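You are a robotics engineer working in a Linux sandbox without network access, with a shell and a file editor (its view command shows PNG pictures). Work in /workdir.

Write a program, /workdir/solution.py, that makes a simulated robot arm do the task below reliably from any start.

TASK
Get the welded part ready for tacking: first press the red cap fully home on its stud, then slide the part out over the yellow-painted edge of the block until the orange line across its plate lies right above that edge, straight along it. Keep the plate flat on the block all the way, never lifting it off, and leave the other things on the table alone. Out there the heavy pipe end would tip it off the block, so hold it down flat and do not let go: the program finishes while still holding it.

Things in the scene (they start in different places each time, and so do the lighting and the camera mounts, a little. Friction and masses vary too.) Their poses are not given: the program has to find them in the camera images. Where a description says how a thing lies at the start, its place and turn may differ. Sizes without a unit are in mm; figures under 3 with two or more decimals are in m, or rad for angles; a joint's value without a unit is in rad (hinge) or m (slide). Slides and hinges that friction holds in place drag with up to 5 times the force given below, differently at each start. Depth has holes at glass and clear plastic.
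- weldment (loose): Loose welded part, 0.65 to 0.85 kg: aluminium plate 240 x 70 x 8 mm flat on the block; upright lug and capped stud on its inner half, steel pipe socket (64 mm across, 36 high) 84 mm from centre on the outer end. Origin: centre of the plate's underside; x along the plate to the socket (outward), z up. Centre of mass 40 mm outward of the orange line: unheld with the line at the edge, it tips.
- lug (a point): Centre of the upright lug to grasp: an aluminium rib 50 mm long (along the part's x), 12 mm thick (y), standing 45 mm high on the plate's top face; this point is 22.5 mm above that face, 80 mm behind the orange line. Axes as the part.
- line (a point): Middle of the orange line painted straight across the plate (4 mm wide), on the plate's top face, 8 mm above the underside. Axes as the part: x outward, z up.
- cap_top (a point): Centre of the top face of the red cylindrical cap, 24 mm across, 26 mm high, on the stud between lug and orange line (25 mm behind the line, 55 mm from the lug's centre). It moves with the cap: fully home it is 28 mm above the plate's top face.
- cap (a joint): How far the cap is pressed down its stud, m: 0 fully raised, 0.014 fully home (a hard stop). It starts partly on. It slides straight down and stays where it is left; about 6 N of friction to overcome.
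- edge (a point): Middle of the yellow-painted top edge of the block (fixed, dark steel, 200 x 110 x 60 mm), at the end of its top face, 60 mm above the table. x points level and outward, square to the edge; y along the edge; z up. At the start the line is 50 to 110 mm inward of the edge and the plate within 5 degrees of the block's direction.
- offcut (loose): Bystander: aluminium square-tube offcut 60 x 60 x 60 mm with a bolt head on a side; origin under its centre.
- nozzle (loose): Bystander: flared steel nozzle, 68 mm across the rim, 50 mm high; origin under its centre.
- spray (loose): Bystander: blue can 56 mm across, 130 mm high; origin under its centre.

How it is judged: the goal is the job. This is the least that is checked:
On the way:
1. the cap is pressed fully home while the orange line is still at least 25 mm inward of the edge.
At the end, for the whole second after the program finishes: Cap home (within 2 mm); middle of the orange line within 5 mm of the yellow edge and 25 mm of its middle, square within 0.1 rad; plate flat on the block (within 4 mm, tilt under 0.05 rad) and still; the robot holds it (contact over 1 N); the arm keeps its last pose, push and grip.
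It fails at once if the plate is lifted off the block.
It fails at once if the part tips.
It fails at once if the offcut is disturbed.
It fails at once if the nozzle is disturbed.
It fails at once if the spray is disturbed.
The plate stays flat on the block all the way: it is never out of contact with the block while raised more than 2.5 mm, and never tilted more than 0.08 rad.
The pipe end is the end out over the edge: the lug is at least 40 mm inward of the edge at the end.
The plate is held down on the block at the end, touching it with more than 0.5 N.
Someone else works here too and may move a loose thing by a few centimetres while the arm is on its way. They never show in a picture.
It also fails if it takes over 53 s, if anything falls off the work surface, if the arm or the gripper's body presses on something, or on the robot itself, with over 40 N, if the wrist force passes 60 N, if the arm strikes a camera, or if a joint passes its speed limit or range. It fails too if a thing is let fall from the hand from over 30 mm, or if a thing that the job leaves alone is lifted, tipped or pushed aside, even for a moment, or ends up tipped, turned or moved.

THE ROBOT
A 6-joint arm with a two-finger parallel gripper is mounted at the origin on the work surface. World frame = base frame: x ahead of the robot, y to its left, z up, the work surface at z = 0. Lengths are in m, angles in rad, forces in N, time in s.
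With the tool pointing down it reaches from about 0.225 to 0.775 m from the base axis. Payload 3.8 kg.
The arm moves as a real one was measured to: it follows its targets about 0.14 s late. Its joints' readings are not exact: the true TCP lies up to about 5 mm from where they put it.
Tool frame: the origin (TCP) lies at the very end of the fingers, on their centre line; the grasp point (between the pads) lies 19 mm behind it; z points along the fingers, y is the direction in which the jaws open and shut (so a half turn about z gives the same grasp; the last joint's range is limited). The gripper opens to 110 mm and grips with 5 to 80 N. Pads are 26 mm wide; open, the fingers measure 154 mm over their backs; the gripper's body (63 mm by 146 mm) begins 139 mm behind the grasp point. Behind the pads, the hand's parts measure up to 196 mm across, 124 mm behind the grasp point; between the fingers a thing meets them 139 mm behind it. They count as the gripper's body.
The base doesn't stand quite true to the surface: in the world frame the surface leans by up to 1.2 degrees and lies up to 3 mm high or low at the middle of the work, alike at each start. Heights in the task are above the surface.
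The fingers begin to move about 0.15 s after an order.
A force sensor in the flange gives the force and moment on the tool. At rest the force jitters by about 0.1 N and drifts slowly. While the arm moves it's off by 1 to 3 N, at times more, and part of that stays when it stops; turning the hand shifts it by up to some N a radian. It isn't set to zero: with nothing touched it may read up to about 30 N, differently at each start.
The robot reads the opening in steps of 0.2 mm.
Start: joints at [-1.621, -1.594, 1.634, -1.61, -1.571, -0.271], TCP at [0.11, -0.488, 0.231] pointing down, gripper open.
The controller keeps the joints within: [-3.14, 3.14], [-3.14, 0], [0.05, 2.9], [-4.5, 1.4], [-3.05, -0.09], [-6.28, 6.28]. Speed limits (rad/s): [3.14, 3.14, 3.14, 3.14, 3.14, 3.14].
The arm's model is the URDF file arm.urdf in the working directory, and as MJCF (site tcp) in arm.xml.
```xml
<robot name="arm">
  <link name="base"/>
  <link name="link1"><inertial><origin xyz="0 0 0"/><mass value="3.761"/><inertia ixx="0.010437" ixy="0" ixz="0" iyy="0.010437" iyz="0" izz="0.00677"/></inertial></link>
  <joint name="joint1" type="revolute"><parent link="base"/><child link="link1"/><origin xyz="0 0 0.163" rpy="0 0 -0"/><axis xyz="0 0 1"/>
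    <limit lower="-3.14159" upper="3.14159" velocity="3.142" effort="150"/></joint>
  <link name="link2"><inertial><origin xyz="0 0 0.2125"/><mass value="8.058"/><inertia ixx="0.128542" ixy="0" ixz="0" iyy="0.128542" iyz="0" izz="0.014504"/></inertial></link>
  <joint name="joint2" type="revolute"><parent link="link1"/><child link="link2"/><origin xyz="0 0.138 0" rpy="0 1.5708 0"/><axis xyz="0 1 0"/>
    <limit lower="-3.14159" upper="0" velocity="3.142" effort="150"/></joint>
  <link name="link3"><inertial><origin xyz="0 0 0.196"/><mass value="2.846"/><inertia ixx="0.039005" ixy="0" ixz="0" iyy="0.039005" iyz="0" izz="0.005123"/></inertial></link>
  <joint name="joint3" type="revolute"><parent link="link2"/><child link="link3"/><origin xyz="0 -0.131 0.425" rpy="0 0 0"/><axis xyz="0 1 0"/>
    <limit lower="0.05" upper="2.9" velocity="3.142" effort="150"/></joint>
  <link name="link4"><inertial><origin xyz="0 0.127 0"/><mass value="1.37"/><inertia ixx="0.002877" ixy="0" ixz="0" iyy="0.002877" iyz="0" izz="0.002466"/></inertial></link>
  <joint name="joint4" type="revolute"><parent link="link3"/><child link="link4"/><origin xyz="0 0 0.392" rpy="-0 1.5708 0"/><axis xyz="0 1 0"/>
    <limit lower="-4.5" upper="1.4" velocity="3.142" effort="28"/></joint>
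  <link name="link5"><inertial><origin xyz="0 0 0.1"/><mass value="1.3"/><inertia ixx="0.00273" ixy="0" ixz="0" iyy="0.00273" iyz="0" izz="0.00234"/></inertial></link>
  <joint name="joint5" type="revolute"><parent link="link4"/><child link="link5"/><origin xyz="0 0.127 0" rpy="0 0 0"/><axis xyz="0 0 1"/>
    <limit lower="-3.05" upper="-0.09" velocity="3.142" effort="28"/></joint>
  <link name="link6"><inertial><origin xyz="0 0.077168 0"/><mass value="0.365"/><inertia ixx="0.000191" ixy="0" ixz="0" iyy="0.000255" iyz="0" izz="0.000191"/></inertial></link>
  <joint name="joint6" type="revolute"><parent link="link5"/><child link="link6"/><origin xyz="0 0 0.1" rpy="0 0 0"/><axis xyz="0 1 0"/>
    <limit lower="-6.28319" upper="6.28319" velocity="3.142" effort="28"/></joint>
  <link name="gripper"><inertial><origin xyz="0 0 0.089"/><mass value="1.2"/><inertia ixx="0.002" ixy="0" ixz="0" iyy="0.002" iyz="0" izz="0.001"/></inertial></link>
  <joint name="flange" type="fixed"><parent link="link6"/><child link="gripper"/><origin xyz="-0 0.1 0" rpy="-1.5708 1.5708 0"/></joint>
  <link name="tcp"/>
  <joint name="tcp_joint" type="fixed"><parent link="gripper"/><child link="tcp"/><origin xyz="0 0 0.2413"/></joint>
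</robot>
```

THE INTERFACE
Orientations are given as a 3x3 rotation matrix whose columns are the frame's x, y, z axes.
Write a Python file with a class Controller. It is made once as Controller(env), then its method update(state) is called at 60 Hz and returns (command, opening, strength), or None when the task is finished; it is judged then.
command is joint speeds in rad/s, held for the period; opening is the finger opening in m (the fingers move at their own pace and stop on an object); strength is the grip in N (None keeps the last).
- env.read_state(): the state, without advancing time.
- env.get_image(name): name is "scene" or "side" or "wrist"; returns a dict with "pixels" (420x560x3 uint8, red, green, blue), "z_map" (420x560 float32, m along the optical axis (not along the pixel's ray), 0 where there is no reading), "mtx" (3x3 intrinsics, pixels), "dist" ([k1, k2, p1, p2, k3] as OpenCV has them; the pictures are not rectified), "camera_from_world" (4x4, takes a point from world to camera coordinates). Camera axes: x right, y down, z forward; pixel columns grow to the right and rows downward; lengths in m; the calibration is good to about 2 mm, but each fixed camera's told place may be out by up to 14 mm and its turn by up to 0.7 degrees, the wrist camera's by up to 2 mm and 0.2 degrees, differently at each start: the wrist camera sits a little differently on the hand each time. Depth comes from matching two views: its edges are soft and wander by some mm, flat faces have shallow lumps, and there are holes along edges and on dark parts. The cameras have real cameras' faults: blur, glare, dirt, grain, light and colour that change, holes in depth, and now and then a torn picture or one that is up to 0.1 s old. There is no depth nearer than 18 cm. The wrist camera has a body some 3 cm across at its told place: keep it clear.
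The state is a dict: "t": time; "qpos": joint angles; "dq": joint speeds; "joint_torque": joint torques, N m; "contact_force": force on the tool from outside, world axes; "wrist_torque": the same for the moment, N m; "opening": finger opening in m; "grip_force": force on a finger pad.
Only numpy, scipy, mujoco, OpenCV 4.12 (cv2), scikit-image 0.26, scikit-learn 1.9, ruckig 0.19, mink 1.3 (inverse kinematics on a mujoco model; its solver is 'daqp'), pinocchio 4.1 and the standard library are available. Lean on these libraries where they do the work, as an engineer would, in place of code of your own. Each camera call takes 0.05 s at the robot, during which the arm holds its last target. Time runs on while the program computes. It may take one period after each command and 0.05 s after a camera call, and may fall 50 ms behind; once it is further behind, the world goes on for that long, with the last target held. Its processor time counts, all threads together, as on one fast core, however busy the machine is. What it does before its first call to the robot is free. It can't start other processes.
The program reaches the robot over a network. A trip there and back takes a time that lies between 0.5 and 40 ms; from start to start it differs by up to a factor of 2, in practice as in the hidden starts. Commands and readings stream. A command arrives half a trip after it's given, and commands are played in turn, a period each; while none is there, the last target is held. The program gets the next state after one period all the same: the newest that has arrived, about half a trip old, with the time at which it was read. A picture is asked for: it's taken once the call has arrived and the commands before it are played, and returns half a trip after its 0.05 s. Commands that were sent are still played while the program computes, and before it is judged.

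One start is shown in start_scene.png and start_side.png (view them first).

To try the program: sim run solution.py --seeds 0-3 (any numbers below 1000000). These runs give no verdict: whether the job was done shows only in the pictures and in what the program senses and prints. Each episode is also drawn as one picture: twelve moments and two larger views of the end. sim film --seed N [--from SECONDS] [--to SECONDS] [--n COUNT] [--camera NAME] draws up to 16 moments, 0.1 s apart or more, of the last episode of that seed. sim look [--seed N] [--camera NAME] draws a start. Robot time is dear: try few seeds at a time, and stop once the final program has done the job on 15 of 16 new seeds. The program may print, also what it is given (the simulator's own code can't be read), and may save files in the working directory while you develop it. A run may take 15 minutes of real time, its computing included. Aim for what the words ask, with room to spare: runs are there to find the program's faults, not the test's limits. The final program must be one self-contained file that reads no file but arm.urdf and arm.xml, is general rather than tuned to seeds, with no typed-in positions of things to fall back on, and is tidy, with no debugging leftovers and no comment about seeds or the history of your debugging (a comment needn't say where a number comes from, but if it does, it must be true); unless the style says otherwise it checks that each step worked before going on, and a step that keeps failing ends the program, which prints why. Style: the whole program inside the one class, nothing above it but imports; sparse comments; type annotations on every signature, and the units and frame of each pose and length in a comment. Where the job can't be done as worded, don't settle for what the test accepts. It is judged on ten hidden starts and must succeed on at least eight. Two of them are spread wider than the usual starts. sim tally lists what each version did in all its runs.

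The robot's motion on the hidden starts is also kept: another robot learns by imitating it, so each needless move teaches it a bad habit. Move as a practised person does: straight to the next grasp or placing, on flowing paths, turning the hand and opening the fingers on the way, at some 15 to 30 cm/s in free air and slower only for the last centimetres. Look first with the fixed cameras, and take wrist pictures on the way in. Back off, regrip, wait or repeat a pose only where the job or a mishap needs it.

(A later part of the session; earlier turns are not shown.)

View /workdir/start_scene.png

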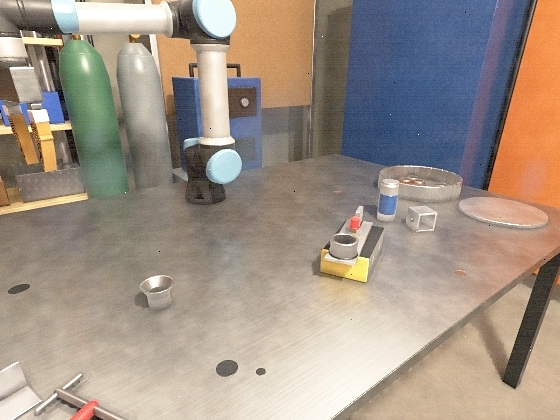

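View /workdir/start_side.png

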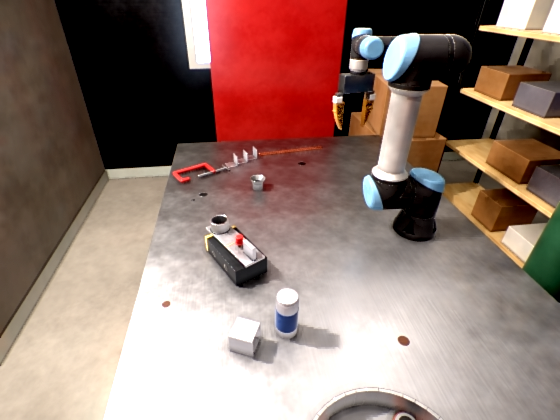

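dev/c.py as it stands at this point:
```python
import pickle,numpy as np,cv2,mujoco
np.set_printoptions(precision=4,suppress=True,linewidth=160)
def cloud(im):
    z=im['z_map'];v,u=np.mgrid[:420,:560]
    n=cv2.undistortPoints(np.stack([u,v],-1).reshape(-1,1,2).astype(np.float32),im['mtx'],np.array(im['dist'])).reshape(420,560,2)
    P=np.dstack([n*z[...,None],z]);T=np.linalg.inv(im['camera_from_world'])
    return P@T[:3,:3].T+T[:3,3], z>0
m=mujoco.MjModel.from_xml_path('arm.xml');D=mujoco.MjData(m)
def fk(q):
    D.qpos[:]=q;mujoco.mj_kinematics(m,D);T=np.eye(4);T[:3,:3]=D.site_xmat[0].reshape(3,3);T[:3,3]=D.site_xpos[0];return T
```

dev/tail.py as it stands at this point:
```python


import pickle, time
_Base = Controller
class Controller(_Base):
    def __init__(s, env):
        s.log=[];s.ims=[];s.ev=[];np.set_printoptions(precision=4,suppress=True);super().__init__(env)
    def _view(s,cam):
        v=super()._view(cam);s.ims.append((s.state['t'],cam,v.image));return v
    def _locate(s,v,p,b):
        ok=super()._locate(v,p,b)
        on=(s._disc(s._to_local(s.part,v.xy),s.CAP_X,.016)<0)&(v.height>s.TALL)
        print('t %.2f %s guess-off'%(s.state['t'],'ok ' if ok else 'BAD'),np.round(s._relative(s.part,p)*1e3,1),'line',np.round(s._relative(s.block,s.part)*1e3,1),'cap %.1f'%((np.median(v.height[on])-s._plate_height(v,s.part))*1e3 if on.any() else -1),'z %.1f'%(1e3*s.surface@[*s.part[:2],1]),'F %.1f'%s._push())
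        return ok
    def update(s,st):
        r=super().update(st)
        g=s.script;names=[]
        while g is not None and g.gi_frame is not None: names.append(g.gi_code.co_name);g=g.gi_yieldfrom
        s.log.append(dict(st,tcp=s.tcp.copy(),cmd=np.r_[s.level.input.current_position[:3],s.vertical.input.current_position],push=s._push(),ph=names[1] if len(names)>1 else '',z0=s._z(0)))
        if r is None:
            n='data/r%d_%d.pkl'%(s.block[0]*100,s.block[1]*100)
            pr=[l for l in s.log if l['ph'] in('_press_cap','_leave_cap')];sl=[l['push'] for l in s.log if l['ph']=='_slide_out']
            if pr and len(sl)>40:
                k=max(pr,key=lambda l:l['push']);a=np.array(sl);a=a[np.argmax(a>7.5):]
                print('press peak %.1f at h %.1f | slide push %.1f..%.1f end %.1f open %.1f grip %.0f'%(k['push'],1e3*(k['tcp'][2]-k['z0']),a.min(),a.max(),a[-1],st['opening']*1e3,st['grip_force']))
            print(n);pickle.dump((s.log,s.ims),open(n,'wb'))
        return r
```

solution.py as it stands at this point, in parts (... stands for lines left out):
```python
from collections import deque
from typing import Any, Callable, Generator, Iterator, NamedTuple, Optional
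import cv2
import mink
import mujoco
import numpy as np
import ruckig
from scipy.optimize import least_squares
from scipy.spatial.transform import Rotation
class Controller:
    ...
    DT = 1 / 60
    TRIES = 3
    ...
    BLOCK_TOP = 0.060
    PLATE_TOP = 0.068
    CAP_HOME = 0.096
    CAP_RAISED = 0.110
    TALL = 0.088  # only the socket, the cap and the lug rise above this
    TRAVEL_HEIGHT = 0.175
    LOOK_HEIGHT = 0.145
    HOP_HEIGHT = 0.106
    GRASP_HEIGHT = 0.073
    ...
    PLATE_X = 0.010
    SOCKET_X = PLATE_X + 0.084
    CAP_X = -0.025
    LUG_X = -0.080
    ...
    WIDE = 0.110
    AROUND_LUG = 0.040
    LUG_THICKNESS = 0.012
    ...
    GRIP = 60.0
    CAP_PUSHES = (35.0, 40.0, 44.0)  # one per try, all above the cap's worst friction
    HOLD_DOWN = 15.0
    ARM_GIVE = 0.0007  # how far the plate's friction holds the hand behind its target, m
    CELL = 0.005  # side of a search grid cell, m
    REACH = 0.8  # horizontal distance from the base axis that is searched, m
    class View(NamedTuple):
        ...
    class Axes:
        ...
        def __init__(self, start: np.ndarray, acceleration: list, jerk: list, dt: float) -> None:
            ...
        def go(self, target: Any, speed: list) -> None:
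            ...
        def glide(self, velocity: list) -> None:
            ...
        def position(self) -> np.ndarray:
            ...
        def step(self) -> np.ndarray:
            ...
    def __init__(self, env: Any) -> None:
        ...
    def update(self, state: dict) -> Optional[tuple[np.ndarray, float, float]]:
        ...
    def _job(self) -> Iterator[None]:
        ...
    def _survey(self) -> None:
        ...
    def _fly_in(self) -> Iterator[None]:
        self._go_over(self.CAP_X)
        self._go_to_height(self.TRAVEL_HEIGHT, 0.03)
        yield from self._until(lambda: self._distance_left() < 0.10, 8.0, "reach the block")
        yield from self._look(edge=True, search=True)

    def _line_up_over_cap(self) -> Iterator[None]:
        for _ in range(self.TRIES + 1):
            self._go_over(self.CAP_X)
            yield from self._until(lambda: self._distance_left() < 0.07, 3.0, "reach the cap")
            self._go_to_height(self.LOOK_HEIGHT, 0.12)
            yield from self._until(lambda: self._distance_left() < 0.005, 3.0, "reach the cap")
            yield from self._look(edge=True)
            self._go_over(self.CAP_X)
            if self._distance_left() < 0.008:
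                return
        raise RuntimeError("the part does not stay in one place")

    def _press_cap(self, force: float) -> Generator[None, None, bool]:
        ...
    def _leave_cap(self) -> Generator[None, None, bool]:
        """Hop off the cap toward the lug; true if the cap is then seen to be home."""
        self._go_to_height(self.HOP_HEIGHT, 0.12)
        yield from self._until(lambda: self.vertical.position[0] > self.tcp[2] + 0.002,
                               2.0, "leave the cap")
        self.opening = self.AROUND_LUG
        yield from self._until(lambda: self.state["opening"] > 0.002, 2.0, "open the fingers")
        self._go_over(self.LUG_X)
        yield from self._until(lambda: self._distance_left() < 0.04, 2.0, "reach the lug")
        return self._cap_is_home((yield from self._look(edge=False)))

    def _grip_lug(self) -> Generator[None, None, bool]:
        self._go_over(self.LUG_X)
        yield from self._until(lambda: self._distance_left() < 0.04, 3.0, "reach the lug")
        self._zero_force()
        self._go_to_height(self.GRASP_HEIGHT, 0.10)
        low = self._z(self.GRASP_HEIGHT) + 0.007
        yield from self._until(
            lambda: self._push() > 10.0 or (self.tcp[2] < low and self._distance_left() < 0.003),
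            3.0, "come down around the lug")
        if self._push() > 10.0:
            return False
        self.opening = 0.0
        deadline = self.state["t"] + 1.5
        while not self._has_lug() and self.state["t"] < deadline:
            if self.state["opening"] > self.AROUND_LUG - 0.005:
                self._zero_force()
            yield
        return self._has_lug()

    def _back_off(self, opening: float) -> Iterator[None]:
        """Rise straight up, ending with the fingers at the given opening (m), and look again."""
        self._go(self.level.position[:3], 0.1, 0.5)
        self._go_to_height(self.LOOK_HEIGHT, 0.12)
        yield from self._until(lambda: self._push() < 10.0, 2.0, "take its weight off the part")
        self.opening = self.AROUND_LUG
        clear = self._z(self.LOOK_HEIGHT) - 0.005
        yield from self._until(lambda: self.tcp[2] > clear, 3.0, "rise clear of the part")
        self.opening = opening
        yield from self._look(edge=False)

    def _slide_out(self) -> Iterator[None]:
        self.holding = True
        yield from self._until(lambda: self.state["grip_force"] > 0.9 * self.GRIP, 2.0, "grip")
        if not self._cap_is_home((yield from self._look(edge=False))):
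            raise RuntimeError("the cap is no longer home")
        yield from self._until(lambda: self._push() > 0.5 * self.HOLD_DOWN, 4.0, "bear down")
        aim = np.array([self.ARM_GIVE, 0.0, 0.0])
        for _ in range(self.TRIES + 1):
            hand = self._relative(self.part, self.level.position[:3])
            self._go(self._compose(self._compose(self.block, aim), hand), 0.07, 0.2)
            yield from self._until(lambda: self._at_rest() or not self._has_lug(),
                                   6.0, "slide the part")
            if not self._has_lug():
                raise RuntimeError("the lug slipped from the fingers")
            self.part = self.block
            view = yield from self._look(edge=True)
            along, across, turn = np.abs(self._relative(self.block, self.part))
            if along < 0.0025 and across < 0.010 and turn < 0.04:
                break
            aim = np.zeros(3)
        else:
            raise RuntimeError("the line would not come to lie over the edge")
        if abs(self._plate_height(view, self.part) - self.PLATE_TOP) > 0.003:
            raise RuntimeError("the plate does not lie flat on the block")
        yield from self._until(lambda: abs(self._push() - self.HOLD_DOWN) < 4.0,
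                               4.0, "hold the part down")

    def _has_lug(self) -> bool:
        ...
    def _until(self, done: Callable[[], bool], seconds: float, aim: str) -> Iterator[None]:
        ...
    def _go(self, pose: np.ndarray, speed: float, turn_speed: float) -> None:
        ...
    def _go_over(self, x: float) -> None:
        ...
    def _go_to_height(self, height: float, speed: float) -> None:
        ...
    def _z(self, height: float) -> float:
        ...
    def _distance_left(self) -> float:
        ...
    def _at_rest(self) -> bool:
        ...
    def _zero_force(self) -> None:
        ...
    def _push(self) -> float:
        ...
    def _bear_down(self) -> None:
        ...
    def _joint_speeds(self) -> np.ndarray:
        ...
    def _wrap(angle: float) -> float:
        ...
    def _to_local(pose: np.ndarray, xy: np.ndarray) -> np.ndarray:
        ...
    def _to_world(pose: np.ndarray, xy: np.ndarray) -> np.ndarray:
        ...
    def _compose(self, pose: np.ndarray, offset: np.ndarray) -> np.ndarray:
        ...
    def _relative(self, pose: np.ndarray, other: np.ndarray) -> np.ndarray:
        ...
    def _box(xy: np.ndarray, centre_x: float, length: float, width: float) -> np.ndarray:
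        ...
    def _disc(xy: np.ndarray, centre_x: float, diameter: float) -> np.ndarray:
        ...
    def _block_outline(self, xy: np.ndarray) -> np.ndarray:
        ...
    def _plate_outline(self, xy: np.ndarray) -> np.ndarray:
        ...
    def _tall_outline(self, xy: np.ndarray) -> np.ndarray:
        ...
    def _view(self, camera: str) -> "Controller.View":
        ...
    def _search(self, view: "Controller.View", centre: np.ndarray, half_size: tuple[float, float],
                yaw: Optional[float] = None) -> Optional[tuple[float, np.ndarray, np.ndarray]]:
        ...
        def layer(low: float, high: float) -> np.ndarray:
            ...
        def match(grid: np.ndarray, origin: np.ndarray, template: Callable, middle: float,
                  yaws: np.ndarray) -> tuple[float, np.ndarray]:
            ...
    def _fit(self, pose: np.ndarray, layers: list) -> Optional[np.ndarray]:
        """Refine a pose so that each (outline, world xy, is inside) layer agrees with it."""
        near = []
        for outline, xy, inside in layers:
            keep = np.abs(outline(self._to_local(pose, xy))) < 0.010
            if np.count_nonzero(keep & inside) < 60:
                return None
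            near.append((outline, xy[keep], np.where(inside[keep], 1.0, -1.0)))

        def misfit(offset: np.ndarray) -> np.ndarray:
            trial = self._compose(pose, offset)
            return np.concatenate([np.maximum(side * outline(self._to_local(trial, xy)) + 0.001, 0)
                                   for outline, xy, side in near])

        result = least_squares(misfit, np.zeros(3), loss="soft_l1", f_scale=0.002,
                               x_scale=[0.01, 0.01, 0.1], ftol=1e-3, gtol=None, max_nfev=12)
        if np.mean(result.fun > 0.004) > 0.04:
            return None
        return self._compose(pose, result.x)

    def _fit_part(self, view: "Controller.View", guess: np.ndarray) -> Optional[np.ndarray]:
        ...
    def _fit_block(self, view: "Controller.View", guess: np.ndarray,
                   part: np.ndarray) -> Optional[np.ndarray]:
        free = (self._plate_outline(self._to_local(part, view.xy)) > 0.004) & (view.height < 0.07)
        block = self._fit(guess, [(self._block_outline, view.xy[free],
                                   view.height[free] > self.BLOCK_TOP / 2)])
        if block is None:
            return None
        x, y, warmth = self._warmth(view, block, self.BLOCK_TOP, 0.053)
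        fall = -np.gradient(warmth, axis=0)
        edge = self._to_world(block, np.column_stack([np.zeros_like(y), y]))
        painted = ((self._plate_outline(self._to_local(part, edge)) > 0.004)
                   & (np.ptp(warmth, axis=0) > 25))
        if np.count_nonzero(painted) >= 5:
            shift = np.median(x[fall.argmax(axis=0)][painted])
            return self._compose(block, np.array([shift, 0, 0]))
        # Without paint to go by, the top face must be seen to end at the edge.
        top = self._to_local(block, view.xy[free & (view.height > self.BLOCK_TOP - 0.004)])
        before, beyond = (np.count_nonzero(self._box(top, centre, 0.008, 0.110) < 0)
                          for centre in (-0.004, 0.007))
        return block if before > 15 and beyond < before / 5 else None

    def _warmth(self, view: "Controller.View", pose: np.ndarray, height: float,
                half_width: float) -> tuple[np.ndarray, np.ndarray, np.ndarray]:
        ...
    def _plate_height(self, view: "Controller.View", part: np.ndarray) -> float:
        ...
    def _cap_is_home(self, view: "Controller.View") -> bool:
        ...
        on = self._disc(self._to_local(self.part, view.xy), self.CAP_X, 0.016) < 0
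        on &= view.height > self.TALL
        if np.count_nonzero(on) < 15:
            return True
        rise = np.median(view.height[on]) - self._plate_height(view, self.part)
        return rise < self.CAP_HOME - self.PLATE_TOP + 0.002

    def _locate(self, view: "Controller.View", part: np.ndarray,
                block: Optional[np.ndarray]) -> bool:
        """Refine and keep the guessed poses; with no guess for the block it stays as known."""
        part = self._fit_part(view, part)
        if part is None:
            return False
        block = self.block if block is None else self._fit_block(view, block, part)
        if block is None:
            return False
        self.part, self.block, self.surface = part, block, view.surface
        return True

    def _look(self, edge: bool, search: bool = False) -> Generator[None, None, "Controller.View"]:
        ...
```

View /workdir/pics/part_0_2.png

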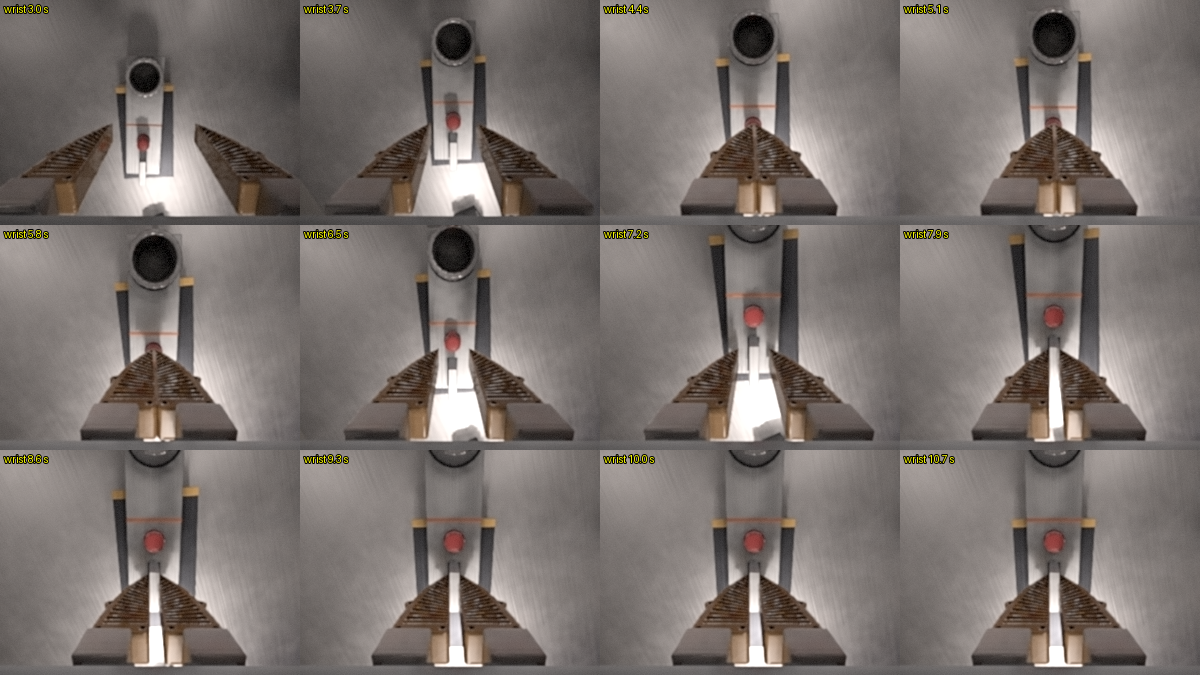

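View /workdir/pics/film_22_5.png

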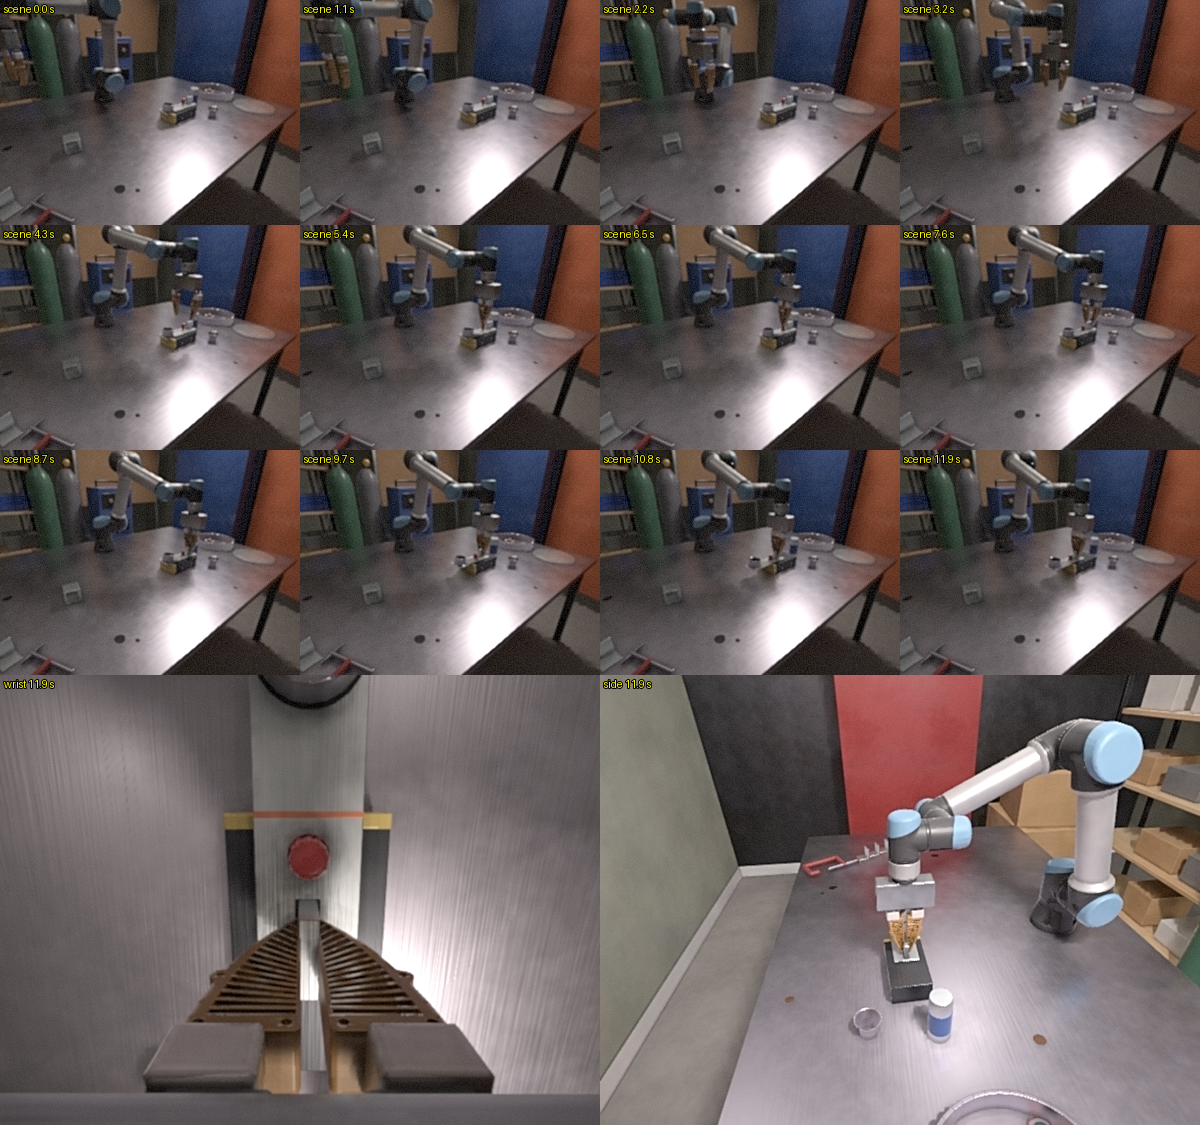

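```bash
cd /workdir; python - <<'E'
s=open('solution.py').read()
def rep(a,b):
    global s
    assert s.count(a)==1,a
    s=s.replace(a,b)
rep("self.part, self.block, self.surface = part, block, view.surface","self.part, self.block = part, block")
rep("        yield from self._look(edge=True, search=True)\n","        self.surface = (yield from self._look(edge=True, search=True)).surface\n")
rep("""        return self._cap_is_home((yield from self._look(edge=False)))
""","""        view = yield from self._look(edge=False)
        self.surface = view.surface
        return self._cap_is_home(view)
""")
open('solution.py','w').write(s)
E
cat > dev/off3.py <<'E'
import sys,glob,time;sys.path.insert(0,'dev');sys.path.insert(0,'.')
from c import *
from solution import Controller
import collections
class Env:
    def read_state(s):return dict(qpos=np.array([-1.621,-1.594,1.634,-1.61,-1.571,-.271]),t=0)
    def get_image(s,n):return s.im[n]
rng=np.random.default_rng(0);res=collections.Counter()
def look(c,**k):
    g=c._look(**k)
    try: next(g);return False
    except StopIteration: return True
for f in sorted(glob.glob('data/r*.pkl')):
    log,ims=pickle.load(open(f,'rb'));e=Env();c=Controller(e);e.im=dict(scene=ims[0][2],side=ims[1][2])
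    if len(ims)!=7: continue
    print(f,[int(c._search(c._view(n),np.array([.4,0]),(.5,.65))[0]) for n in('scene','side')])
    c._survey()
    for k,(t,cam,im) in enumerate(ims[2:]):
        e.im['wrist']=im;edge=k in(0,1,4)
        if k==4:c.part=c.block
        assert look(c,edge=edge,search=k==0);P,B=c.part.copy(),c.block.copy()
        for n in range(24):
            a=rng.uniform(0,6.3) if n%2 else rng.choice([0,np.pi]);r=rng.uniform(.004,.04 if k<3 else .02);d=np.array([r*np.cos(a),r*np.sin(a),rng.normal()*.05])
            c.part=c._compose(P,d);c.block=c._compose(B,d*[1,1,0]) if n%3==0 and edge else B
            ok=look(c,edge=edge,search=k==0);ep,eb=c._relative(P,c.part),c._relative(B,c.block)
            bad=ok and (abs(ep[:2]).max()>.0015 or abs(ep[2])>.02 or abs(eb[0])>.0015 or abs(eb[1])>.004 or abs(eb[2])>.025)
            res[k,'fail' if not ok else 'wrong' if bad else 'ok']+=1
            if bad: print(' ',k,n%3==0,d*1e3,ep*1e3,eb*1e3)
        c.part,c.block=P,B
print(sorted(res.items()))
E
OMP_NUM_THREADS=1 python dev/off3.py
```

```text
data/r45_-2.pkl [717, 865]
  1 True [-19.3077  -0.1497  91.1006] [-0.0082  0.0141  0.449 ] [-1.659  -0.3818 -3.7637]
  1 False [ -2.5173 -29.4939  31.5206] [  0.1207  -8.6211 106.9632] [-0.0852  0.0097  0.0097]
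  2 False [ 11.3531 -24.0049  52.092 ] [  0.2281 -11.0736 118.4282] [0. 0. 0.]
  2 False [  9.0372  15.8439 -21.8434] [  0.0007   3.1455 -24.1751] [0. 0. 0.]
  3 False [13.9944 -8.2687 28.2909] [-0.0812 -0.4593 29.9722] [0. 0. 0.]
  3 True [   9.7591  -10.2393 -100.833 ] [-0.0859  0.9728 30.2605] [0. 0. 0.]
  3 False [-6.4469 13.9571 50.1199] [ -0.0586   1.5496 -22.7445] [0. 0. 0.]
  3 True [  7.883   17.7353 -48.1927] [   0.0037    0.5642 -150.0901] [0. 0. 0.]
  3 False [-10.2834 -15.5216 -24.4485] [-0.0536 -2.7492 32.7351] [0. 0. 0.]
  3 False [ -9.1939  17.6538 -16.2236] [ -0.0302   7.3395 -16.2356] [0. 0. 0.]
  3 True [13.0977  7.9751 40.2358] [ -0.0507  -0.3824 -32.2288] [0. 0. 0.]
  3 False [  2.2942  -7.251  117.2904] [-0.0732 -1.5575 38.7846] [0. 0. 0.]
  4 True [ -4.712  -16.4771 137.7904] [-0.0471 -3.4229 89.53  ] [  0.1234  -5.5459 -15.207 ]
  4 False [ 10.1471 -11.3508 -18.7284] [-0.0359  2.5551 74.6864] [-0.2516  0.0002  0.0065]
  4 False [  13.131     0.     -146.8023] [  0.0087   1.4406 -22.5115] [-0.2501 -0.0002 -0.003 ]
  4 True [ -16.6345   -3.5632 -188.6138] [  0.0128  -0.0815 -32.7816] [0.077  0.0746 2.6369]
  4 False [ 8.6332 -9.7603 51.5078] [-0.0181 -1.6589 35.65  ] [-0.0084 -0.1666 -3.4549]
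data/r49_1.pkl [638, 712]
  1 True [ 11.5991  22.27   -71.9261] [-0.0199  0.6476 -1.8545] [ 0.3048 12.6261  7.8192]
  1 True [-27.4165  -6.5517  -7.3886] [-0.0234 -0.0868 -1.7694] [-17.9413  -0.3262  -4.0776]
  1 True [-20.6632   0.      -7.7937] [0.0002 0.0464 0.2807] [-15.6051  -0.3497  -4.8728]
  1 True [-10.7629 -20.4663  54.0266] [ 0.0383 -0.6519  3.7331] [-1.3171 -2.1875 40.945 ]
  2 True [  8.164  -16.4228 -14.888 ] [ 0.0041 -2.2791 15.4962] [0. 0. 0.]
  2 False [-20.2102  17.0794 -54.4577] [ -0.2989   3.5417 -42.0107] [0. 0. 0.]
  2 True [-19.6041 -17.0614   4.7077] [-0.3114 -3.3064 45.393 ] [0. 0. 0.]
  2 False [ -7.1407  23.6231 -14.52  ] [ -0.27     4.8055 -29.1483] [0. 0. 0.]
  3 False [  3.5773 -17.5337  14.4987] [ -0.1027   2.1933 146.5839] [0. 0. 0.]
  3 False [-1.7187 17.7132 14.1226] [-0.0038  7.2657 -1.2838] [0. 0. 0.]
  3 True [  0.5274 -11.7502  66.5971] [-0.0133 -2.477  46.2536] [0. 0. 0.]
  4 True [-11.5722  14.6152  -0.8958] [  0.0295   4.348  -24.0354] [ 0.3501  3.5386 -1.8157]
  4 False [   6.8695    1.1013 -121.0917] [  0.0064   1.009  -22.8203] [-0.0013  0.0011  0.0277]
  4 False [ 2.706  15.8745 44.6692] [   0.0401   -2.2151 -106.1932] [0.3189 0.0038 0.0951]
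  4 True [-17.2239   5.3278 -88.11  ] [  0.0088   0.8202 -29.3934] [ 0.1247  0.0943 -1.077 ]
  4 False [ 11.058  -14.4866  61.475 ] [ -0.0767   2.7193 143.2776] [ 0.0339 -0.0007 -0.0185]
data/r51_-3.pkl [685, 741]
  1 False [13.111  29.3605 17.1258] [ -0.0104   6.994  107.547 ] [0.1557 0.2108 3.1658]
  1 True [-16.007  -25.1333  30.164 ] [-0.0125 -0.2799 19.006 ] [ -5.0938   2.2773 101.2834]
  2 True [  8.6788  19.0214 -52.7546] [  0.0059   2.9849 -19.5283] [0. 0. 0.]
  2 False [-29.3948  19.5294 -64.5514] [ -0.544    4.8879 -36.7879] [0. 0. 0.]
  2 False [-15.6279 -27.4948  43.7808] [ -0.1844  -5.0266 -14.7497] [0. 0. 0.]
  2 False [ -5.2838 -19.5484  43.0762] [-0.0029 -2.6278 20.0563] [0. 0. 0.]
  3 False [  6.7367 -10.025  -23.4774] [-0.0184  0.276  35.0198] [0. 0. 0.]
  3 True [-11.2416 -14.7488  -7.5405] [-0.0033 -3.3136 27.7949] [0. 0. 0.]
  3 True [-13.0358  10.9548 -14.9927] [  0.0446  -1.8792 -85.4944] [0. 0. 0.]
  4 False [ -3.8732 -14.3797   8.7303] [-0.0372 -2.9949 33.265 ] [0.0474 0.002  0.0416]
  4 False [  7.9712  15.2171 -35.0397] [   0.0124    0.1092 -124.223 ] [0.018  0.0046 0.1059]
  4 True [  14.0653    0.     -146.4045] [ -0.0375   1.3021 -20.7869] [-0.0745  0.0221  0.5323]
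  4 False [ -6.6583 -15.4115 -13.5245] [-0.0451 -2.7701 31.6371] [0.0474 0.002  0.0416]
  4 True [-16.2889  -6.9479 -38.4643] [-0.0734  1.6531 51.7104] [-0.1378  0.3614  7.3904]
data/r53_9.pkl [593, 960]
  1 False [ 20.3354 -26.4769   9.5496] [  0.0751  -1.8592 -66.9056] [-0.1429 -0.214  -2.7804]
  1 False [-23.3993  25.9277  39.7742] [-0.6136  6.1151  9.0736] [0.0725 0.2611 2.7515]
  1 False [-31.2333   0.     -18.4753] [-16.5022   0.1394  -1.9962] [-0.1518  0.1662  1.8668]
  1 True [  2.7178 -18.1474  69.607 ] [ 0.0476 -0.1977 -6.3031] [ -1.7663  -7.8752 -36.5361]
  2 True [ 14.6221 -24.7283  60.0602] [-0.0409 -4.657  57.081 ] [0. 0. 0.]
  2 False [-17.7811  18.7092 -10.6954] [  0.0222   4.8035 -47.7236] [0. 0. 0.]
  2 False [-31.0706   9.2967  31.276 ] [-2.5291  0.8622 12.6286] [0. 0. 0.]
  2 True [  4.9777  28.8547 -28.0779] [   0.5588   13.1004 -159.5552] [0. 0. 0.]
  2 False [ 9.3164 19.1351 -5.138 ] [  0.0063   2.9958 -26.2875] [0. 0. 0.]
  3 False [ -5.1476  11.3629 -30.4696] [ -0.0112   1.8623 -34.4907] [0. 0. 0.]
  3 True [ -3.6025 -10.4051  67.3903] [-0.0096 -1.785  36.3879] [0. 0. 0.]
  3 True [-1.0548 -8.1035 77.1112] [-0.0185 -1.1851 27.0804] [0. 0. 0.]
  3 False [  6.1097 -11.1489  10.3146] [-0.0078 -1.2591 25.7673] [0. 0. 0.]
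  4 True [10.6061  8.3121 -4.4397] [  0.0064   0.5568 -29.33  ] [-0.1791  0.6282  7.3936]
  4 False [  5.0861  18.1258 -39.0659] [   0.0786   -1.4437 -181.6073] [ 0.0017 -0.0022  0.1303]
  4 False [ 10.911  -14.038    3.0628] [ -0.041    1.6928 101.9601] [-0.0001  0.0002  0.0059]
  4 False [ -3.5802  10.9093 112.7532] [ -0.0025  -0.3922 -28.3648] [ 0.011  -0.0048 -0.1139]
  4 False [ 13.5551   3.5655 -16.166 ] [  0.0012   0.3397 -21.5591] [-0.0001  0.0002  0.0059]
data/r57_-2.pkl [633, 654]
  1 False [ 13.8534  31.1015 -67.7622] [   0.8212   14.3732 -179.486 ] [-0.2632 -0.8491 -8.7296]
  1 False [-17.1459  18.3696  -4.4159] [ -0.0399   1.0824 -20.7285] [-0.0803 -0.0118 -0.134 ]
  1 True [-28.5087   0.      19.7338] [-13.1531  -0.0042   0.2322] [-23.4648  -0.1602  -2.0593]
  1 False [-28.4255   0.      14.819 ] [-13.8125   0.0111  -0.141 ] [0.0001 0.0003 0.0036]
  1 False [16.6063 28.3564  6.6265] [-0.0463  2.2937 29.2772] [0.0906 0.144  1.6762]
  2 False [-30.1131   0.     -17.8946] [-12.0634   0.1582  -2.6745] [0. 0. 0.]
  2 True [-7.5303 15.9635 15.4709] [  0.0122   2.6323 -30.8935] [0. 0. 0.]
  3 False [-6.2711 17.5476 26.1811] [  0.0497   4.277  -38.3198] [0. 0. 0.]
  3 True [-5.7136 18.8943 25.3779] [0.0444 7.8889 1.641 ] [0. 0. 0.]
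  3 True [ 1.807  15.6018 -3.0533] [  0.0488   3.6107 -46.6224] [0. 0. 0.]
  3 False [-14.783   11.5859  28.3722] [  0.0206   1.7765 -13.5264] [0. 0. 0.]
  3 False [ 17.4988   8.7675 -42.9024] [  0.0207   1.1075 -35.0494] [0. 0. 0.]
  3 True [ 0.9667 -9.198  55.745 ] [-0.0139 -1.2528 29.4818] [0. 0. 0.]
  3 False [-15.8766 -11.7595  49.0493] [-0.0294 -1.6081 53.5705] [0. 0. 0.]
  4 False [ 6.1049 -9.7725 79.9054] [-0.0378 -2.1101 42.1049] [ 0.1108 -0.0077 -0.1731]
  4 False [ 13.9801  -8.7583 -40.6706] [-0.0145  1.3087 46.0552] [-0.0036  0.0348  0.7815]
  4 True [ 14.0193 -11.8414  -9.4523] [ -0.0331   3.6266 105.5765] [  1.0476  -1.7972 -10.2338]
  4 False [ 17.5553   5.9402 -30.8484] [  0.0228   0.8864 -27.4747] [ 0.     -0.0002 -0.0034]
data/r58_6.pkl [691, 838]
  1 False [-16.8599  30.0071  17.0874] [-0.0065  4.3707 48.8522] [0.2332 0.3154 3.8295]
  1 True [-19.1842   0.     -92.6202] [ 0.0079 -0.0087  0.8254] [-1.7342 -0.2854 -2.5573]
  2 False [ 5.0301 19.0054 24.3417] [  0.0078   3.4799 -43.8882] [0. 0. 0.]
  2 False [ -6.7745  19.3167 -27.7002] [  0.0008   3.9749 -35.4277] [0. 0. 0.]
  3 False [-9.9173 16.2739 97.6454] [0.0072 3.4781 1.3438] [0. 0. 0.]
  3 True [ 16.8154   4.2316 -34.9295] [  0.0149   0.6494 -20.0737] [0. 0. 0.]
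  3 False [13.3189 14.7401 46.7108] [  0.0476  -2.1989 -91.3224] [0. 0. 0.]
  3 True [  5.2126 -10.7339  32.8135] [-0.0165 -1.5779 30.5075] [0. 0. 0.]
  3 False [ -4.0413   7.0628 -44.4147] [  0.0154   0.9764 -22.7815] [0. 0. 0.]
  3 False [ 14.2493  12.6296 -38.7017] [   0.0548   -0.1588 -109.1476] [0. 0. 0.]
  4 False [ -2.7547 -15.7647  -8.2859] [-0.0346 -3.4413 34.1616] [ 0.3781 -0.0005 -0.0154]
  4 False [ 7.7341 11.8186 12.172 ] [   0.0428   -3.7646 -121.7154] [ 0.3781 -0.0005 -0.0154]
  4 False [   6.5091    0.     -101.5971] [  0.0171   0.8601 -20.5219] [-0.0047  0.0013  0.0321]
  4 True [ 12.8953  -8.2675 -83.1301] [-0.0085  1.2443 32.5009] [-0.2499  0.2801  6.0621]
  4 False [-16.5172   0.     -93.5448] [  0.0135   0.2512 -21.3994] [-0.      0.0006  0.0096]
  4 False [ -2.3658   3.8709 -57.7816] [  0.0179   0.8668 -20.7214] [-0.0047  0.0013  0.0321]
data/r67_3.pkl [637, 631]
  1 True [-13.5538  20.2217   3.5072] [-0.0076 -0.1605 -7.1781] [ -1.9207   0.8805 -48.9881]
  1 True [-20.05     2.1019 -22.6926] [0.0037 0.0188 0.1175] [-2.1145 -0.1628 -2.2174]
  2 False [-18.433   16.514  -58.0559] [  0.048    5.4338 -54.3882] [0. 0. 0.]
  2 True [ 9.1418 17.5382 64.0982] [  0.0062   2.1967 -32.327 ] [0. 0. 0.]
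  3 False [ 3.1892 -8.0351 87.4405] [-0.0261 -1.2167 31.4258] [0. 0. 0.]
  3 False [-14.7818   3.8204 -78.1465] [  0.0061   0.872  -22.1523] [0. 0. 0.]
  3 False [  3.6018 -14.3175  -8.1545] [-0.0198 -1.9989 37.0841] [0. 0. 0.]
  3 True [ 2.5606 10.4247 -3.8174] [  0.0058   1.1784 -29.1341] [0. 0. 0.]
  3 False [  7.4463   4.9308 -31.2676] [ -0.0012   0.8597 -20.4443] [0. 0. 0.]
  3 False [ -8.0013   6.8421 -30.0725] [ -0.0057   0.88   -22.2488] [0. 0. 0.]
  3 False [-10.2626  10.9221 -43.8552] [  0.0205   1.0667 -63.4787] [0. 0. 0.]
  3 True [-11.9173  14.4793  -9.8318] [  0.0476   4.1178 -32.9246] [0. 0. 0.]
  3 False [  7.0123  18.4719 -80.1888] [   0.0984    4.1167 -128.7767] [0. 0. 0.]
  4 True [-0.8822 12.4117  2.9778] [  0.0398   1.7864 -33.4043] [ 0.0688  1.5346 -1.106 ]
  4 False [  1.8165 -12.9388 111.2068] [-0.0583 -2.7736 43.6647] [ 0.2672 -0.0067 -0.1531]
  4 True [ 10.7475   2.8254 -80.3104] [  0.0193   0.9714 -22.8524] [-0.0466  0.0304  0.7034]
  4 False [-12.4786 -11.5916  67.6613] [-0.0466 -1.4791 60.0986] [ 0.1422 -0.0067 -0.1531]
  4 True [  1.82    10.8606 -31.4747] [  0.0457   1.7165 -36.9459] [-0.0016  0.771   4.398 ]
  4 False [ 12.0189 -12.8047  58.6969] [-0.046  -0.5834 76.6531] [ 0.     -0.     -0.0002]
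[((0, 'ok'), 168), ((1, 'ok'), 147), ((1, 'wrong'), 21), ((2, 'ok'), 147), ((2, 'wrong'), 21), ((3, 'ok'), 128), ((3, 'wrong'), 40), ((4, 'fail'), 1), ((4, 'ok'), 131), ((4, 'wrong'), 36)]
scipy/optimize/_lsq/common.py:113: RuntimeWarning: invalid value encountered in divide
  p_norm = norm(suf / denom)
scipy/optimize/_lsq/common.py:115: RuntimeWarning: invalid value encountered in divide
  phi_prime = -np.sum(suf ** 2 / denom**3) / p_norm
```

```bash
cd /workdir; python - <<'E'
s=open('solution.py').read()
def rep(a,b):
    global s
    assert s.count(a)==1,a
    s=s.replace(a,b)
def block(a,b,new):
    global s
    i=s.index(a);j=s.index(b,i) if b else len(s);s=s[:i]+new+s[j:]
rep("self._look(edge=True, search=True)","self._look(edge=True)")
block("        fall = -np.gradient","        # Without paint",'''        drop = warmth[:-8] - warmth[8:]
        edge = self._to_world(block, np.column_stack([np.zeros_like(y), y]))
        painted = (drop.max(axis=0) > 20) & (self._plate_outline(self._to_local(part, edge)) > 0.004)
        if np.count_nonzero(painted) >= 5:
            shift = np.median(x[4:-4][drop.argmax(axis=0)][painted])
            return self._compose(block, np.array([shift, 0, 0]))
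''')
rep("ftol=1e-3, gtol=None, max_nfev=12","ftol=1e-3, gtol=1e-12, max_nfev=12")
block("    def _locate(",None,'''    def _settle(self, fit: Callable, guesses: list) -> Optional[np.ndarray]:
        """The first of the guessed poses that comes to rest under repeated fitting."""
        for pose in guesses:
            for _ in range(4):
                before, pose = pose, fit(pose)
                if pose is None:
                    break
                if np.all(np.abs(self._relative(before, pose)) < [0.002, 0.002, 0.01]):
                    return pose
        return None

    def _locate(self, view: "Controller.View", edge: bool) -> bool:
        parts, blocks = [self.part], [self.block]
        found = self._search(view, self.part[:2], (0.22, 0.22), self.part[2])
        if found is not None:
            parts.insert(0, found[1])
            # Shut fingers hide too much of the block for its template to be trusted first.
            blocks.insert(1 if self.holding else 0, found[2])
        part = self._settle(lambda guess: self._fit_part(view, guess), parts)
        block = self.block
        if edge and part is not None:
            block = self._settle(lambda guess: self._fit_block(view, guess, part), blocks)
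        if part is None or block is None:
            return False
        self.part, self.block = part, block
        return True

    def _look(self, edge: bool) -> Generator[None, None, "Controller.View"]:
        """Find the part, and the edge if asked, in a wrist picture, and return its view."""
        for _ in range(2 * self.TRIES):
            view = self._view("wrist")
            if self._locate(view, edge):
                return view
            for _ in range(10):
                yield
        raise RuntimeError("the wrist camera does not show the part on its block")
''')
open('solution.py','w').write(s)
t=open('dev/tail.py').read()
t=t.replace("def _locate(s,v,p,b):\n        ok=super()._locate(v,p,b)","def _locate(s,v,e):\n        p=s.part;ok=super()._locate(v,e)")
open('dev/tail.py','w').write(t)
t=open('dev/off3.py').read().replace(",search=k==0","").replace("edge=k in(0,1,4)","edge=k in(0,1,4);c.holding=k>2").replace("        for n in range(24):","        t0=time.time();look(c,edge=edge);print('   ',k,c._relative(B,P)*1e3,int(1e3*(time.time()-t0)),'ms')\n        for n in range(24):")
open('dev/off3.py','w').write(t)
E
OMP_NUM_THREADS=1 python dev/off3.py
```

```text
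data/r45_-2.pkl [717, 865]
    0 [-62.3951   6.4891  32.2928] 44 ms
    1 [-62.1081   6.6746  40.3587] 43 ms
    2 [-62.5548   7.4077  38.747 ] 37 ms
    3 [-62.5218   6.9423  42.9225] 40 ms
    4 [ -0.1323  -0.1286 -15.6745] 43 ms
data/r49_1.pkl [638, 712]
    0 [-51.3718   2.4661 -24.5114] 48 ms
    1 [-51.2537   2.8163 -25.342 ] 51 ms
    2 [-51.1541   3.9211 -26.7258] 40 ms
    3 [-51.1031   3.3381 -25.3531] 32 ms
    4 [-0.2665  1.0084 -3.7882] 46 ms
data/r51_-3.pkl [685, 741]
    0 [-73.3808   4.6879 -73.6114] 44 ms
    1 [-73.623    4.6465 -64.2954] 44 ms
    2 [-73.9082   5.51   -68.6072] 39 ms
    3 [-74.2491   5.4408 -69.7155] 41 ms
    4 [-1.1314  0.6393 -3.2641] 42 ms
data/r53_9.pkl [593, 960]
    0 [-106.5728   -0.8244  -73.77  ] 40 ms
    1 [-106.8239   -0.9035  -67.2678] 41 ms
    2 [-107.2645   -0.1594  -73.8345] 36 ms
    3 [-107.3261   -0.7109  -75.4109] 30 ms
    4 [-0.9438  0.2483  0.7897] 34 ms
data/r57_-2.pkl [633, 654]
    0 [-103.919    -0.377   -48.9449] 43 ms
    1 [-104.3373    0.0866  -49.7603] 43 ms
    2 [-104.0425    1.051   -58.873 ] 36 ms
    3 [-104.0455    0.9313  -56.8404] 39 ms
    4 [-0.0968  0.4102 -9.9137] 41 ms
data/r58_6.pkl [691, 838]
    0 [-73.2796  -0.9982 -50.2406] 45 ms
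    1 [-73.5899  -1.0557 -48.4476] 48 ms
    2 [-74.0227  -0.3074 -50.1572] 40 ms
    3 [-73.8429  -0.6489 -46.6762] 45 ms
    4 [-1.4543  0.3383 -2.9491] 47 ms
data/r67_3.pkl [637, 631]
    0 [-92.0828  -0.594   -2.9475] 47 ms
    1 [-91.7937  -0.4818 -14.2589] 44 ms
    2 [-91.2343  -0.2196 -12.5708] 35 ms
    3 [-90.8668   0.2207 -20.6771] 38 ms
    4 [-0.0578  1.283   5.4121] 41 ms
[((0, 'ok'), 168), ((1, 'ok'), 168), ((2, 'ok'), 168), ((3, 'ok'), 168), ((4, 'fail'), 1), ((4, 'ok'), 167)]
```

```bash
cd /workdir; python - <<'E'
s=open('solution.py').read()
def rep(a,b):
    global s
    assert s.count(a)==1,a
    s=s.replace(a,b)
def block(a,b,new):
    global s
    i=s.index(a);j=s.index(b,i) if b else len(s);s=s[:i]+new+s[j:]
block("    def _back_off","    def _slide_out",'''    def _back_off(self, opening: float) -> Iterator[None]:
        """Let go, rise straight up, set the fingers to an opening (m) and look again."""
        if self.state["opening"] > 0.003:
            self.opening = max(self.state["opening"], self.AROUND_LUG)
            yield from self._until(lambda: self.state["opening"] > self.opening - 0.003,
                                   2.0, "let go")
        self._go_to_height(self.LOOK_HEIGHT, 0.12)
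        clear = self._z(self.LOOK_HEIGHT) - 0.015
        yield from self._until(lambda: self.tcp[2] > clear, 3.0, "rise clear of the part")
        self.opening = opening
        yield from self._until(lambda: self.state["opening"] > opening - 0.005,
                               2.0, "open the fingers")
        yield from self._look(edge=False)

''')
rep("""        painted = (drop.max(axis=0) > 20) & (self._plate_outline(self._to_local(part, edge)) > 0.004)
""","""        uncovered = self._plate_outline(self._to_local(part, edge)) > 0.004
        painted = uncovered & (drop.max(axis=0) > 20)
""")
rep("""        yield from self._until(lambda: self._distance_left() < 0.04, 3.0, "reach the lug")
        self._zero_force()
""","""        lead = 0.04 if self.tcp[2] < self._z(self.CAP_RAISED + 0.005) else 0.005
        yield from self._until(lambda: self._distance_left() < lead, 3.0, "reach the lug")
        self._zero_force()
""") if False else None
open('solution.py','w').write(s)
E
cat > dev/inj.py <<'E'

_B2=Controller
class Controller(_B2):
    n=0;m=0;k=0
    def _fly_in(s):
        yield from super()._fly_in()
        s.part=s._compose(s.part,np.array([.02,-.03,.05]))
    def _press_cap(s,f):
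        s.n+=1
        if s.n==1:
            s.part=s._compose(s.part,np.array([0,.025,0]));s._go_over(s.CAP_X)
            for _ in range(30): yield
        r=yield from super()._press_cap(f);print('press',r,round(s.state['t'],2));return r
    def _grip_lug(s):
        s.m+=1
        if s.m==1:
            s._go_to_height(.13,.1)
            for _ in range(30): yield
            s.part=s._compose(s.part,np.array([0,.021,0]))
        r=yield from super()._grip_lug();print('grip',r,round(s.state['t'],2));return r
    def _slide_out(s):
        s.block=s._compose(s.block,np.array([-.007,0,0]))
        yield from super()._slide_out()
E
cat solution.py dev/tail.py dev/inj.py > dev/dbg2.py; sim run dev/dbg2.py --seeds 7-8
```

```text
seed 7: ran (19.54 s, 0.24 s of it while the program computed)
  peaks (forces smoothed over 0.04 s; joint_speed as a share of its limit): {'wrist_N': 44.95, 'joint_speed': 0.28}
  printed:
    t 3.62 ok  guess-off [ -5.9  -2.9 -27.7] line [-91.3   6.   45.1] cap 37.9 z 0.0 F 0.7
    t 4.58 ok  guess-off [ 20.5 -29.7  52.2] line [-91.8   6.5  41.4] cap 37.9 z 2.6 F 1.2
    t 5.27 ok  guess-off [ 0.2  0.2 -4.5] line [-92.    6.1  57.6] cap 37.8 z 2.6 F 1.7
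    press False 8.32
    t 9.50 ok  guess-off [ 0.1 24.7 -3.1] line [-92.    6.4  60.7] cap 37.9 z 2.6 F -1.3
    t 10.12 ok  guess-off [0.  0.3 0.4] line [-92.1   5.8  57.2] cap 37.9 z 2.6 F -1.2
    press True 12.58
    t 13.40 ok  guess-off [ 0.3 -1.   5.4] line [-92.5   6.8  51.8] cap 27.7 z 2.6 F -1.1
    grip True 15.02
    t 15.02 ok  guess-off [ -1.3   9.  111.7] line [-85.8  18.7 -59.9] cap 27.8 z 1.7 F 0.9
    t 17.22 ok  guess-off [  -0.7   -9.7 -106.5] line [ -8.1   9.4 100.8] cap 27.8 z 2.1 F 16.8
    t 18.17 ok  guess-off [-0.1 -0.5 -4.5] line [0.  0.6 3.3] cap 27.8 z 2.1 F 15.6
    press peak 44.5 at h 90.0 | slide push 7.5..17.6 end 15.4 open 9.9 grip 60
    data/r57_12.pkl
seed 8: ran (17.84 s, 0.28 s of it while the program computed)
  peaks (forces smoothed over 0.04 s; joint_speed as a share of its limit): {'wrist_N': 46.12, 'joint_speed': 0.25}
  printed:
    t 2.93 ok  guess-off [ 7.1 -6.  25.6] line [-58.3  -0.3  -5.5] cap -1.0 z 0.0 F 8.1
    t 3.88 ok  guess-off [ 21.  -29.2  60. ] line [-58.3  -0.7 -22.6] cap 41.7 z 2.4 F 8.9
    t 4.56 ok  guess-off [ 0.4 -0.  -0.6] line [-58.2  -0.7 -14.5] cap 41.3 z 2.4 F 9.0
    press False 7.59
    t 8.76 ok  guess-off [  0.5  25.3 -10.6] line [-58.4  -1.   -3.9] cap 41.5 z 2.4 F -1.1
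    t 9.34 ok  guess-off [-0.2  0.3  2.1] line [-58.4  -0.8  -2.7] cap 41.4 z 2.4 F -0.5
    press True 11.58
    t 12.33 ok  guess-off [-0.8 -1.1  0.6] line [-57.5   0.3  -3.3] cap 28.0 z 2.4 F -0.6
    grip True 13.92
    t 13.93 ok  guess-off [ -1.9  10.7 129.5] line [ -50.1   10.4 -132.8] cap 27.9 z 2.0 F 4.9
    t 15.48 ok  guess-off [  -1.7  -11.  -113.9] line [ -6.2  10.5 100.8] cap 28.0 z 2.5 F 14.9
    t 16.43 ok  guess-off [ -0.   -0.6 -11.3] line [-0.3  0.5 12.6] cap 27.9 z 2.6 F 15.0
    press peak 45.4 at h 92.0 | slide push 7.7..15.4 end 15.2 open 9.9 grip 60
    data/r60_4.pkl
seed 7 drawn, picture: /workdir/pics/film_24_7.png
seed 8 drawn, picture: /workdir/pics/film_24_8.png
2 run
```

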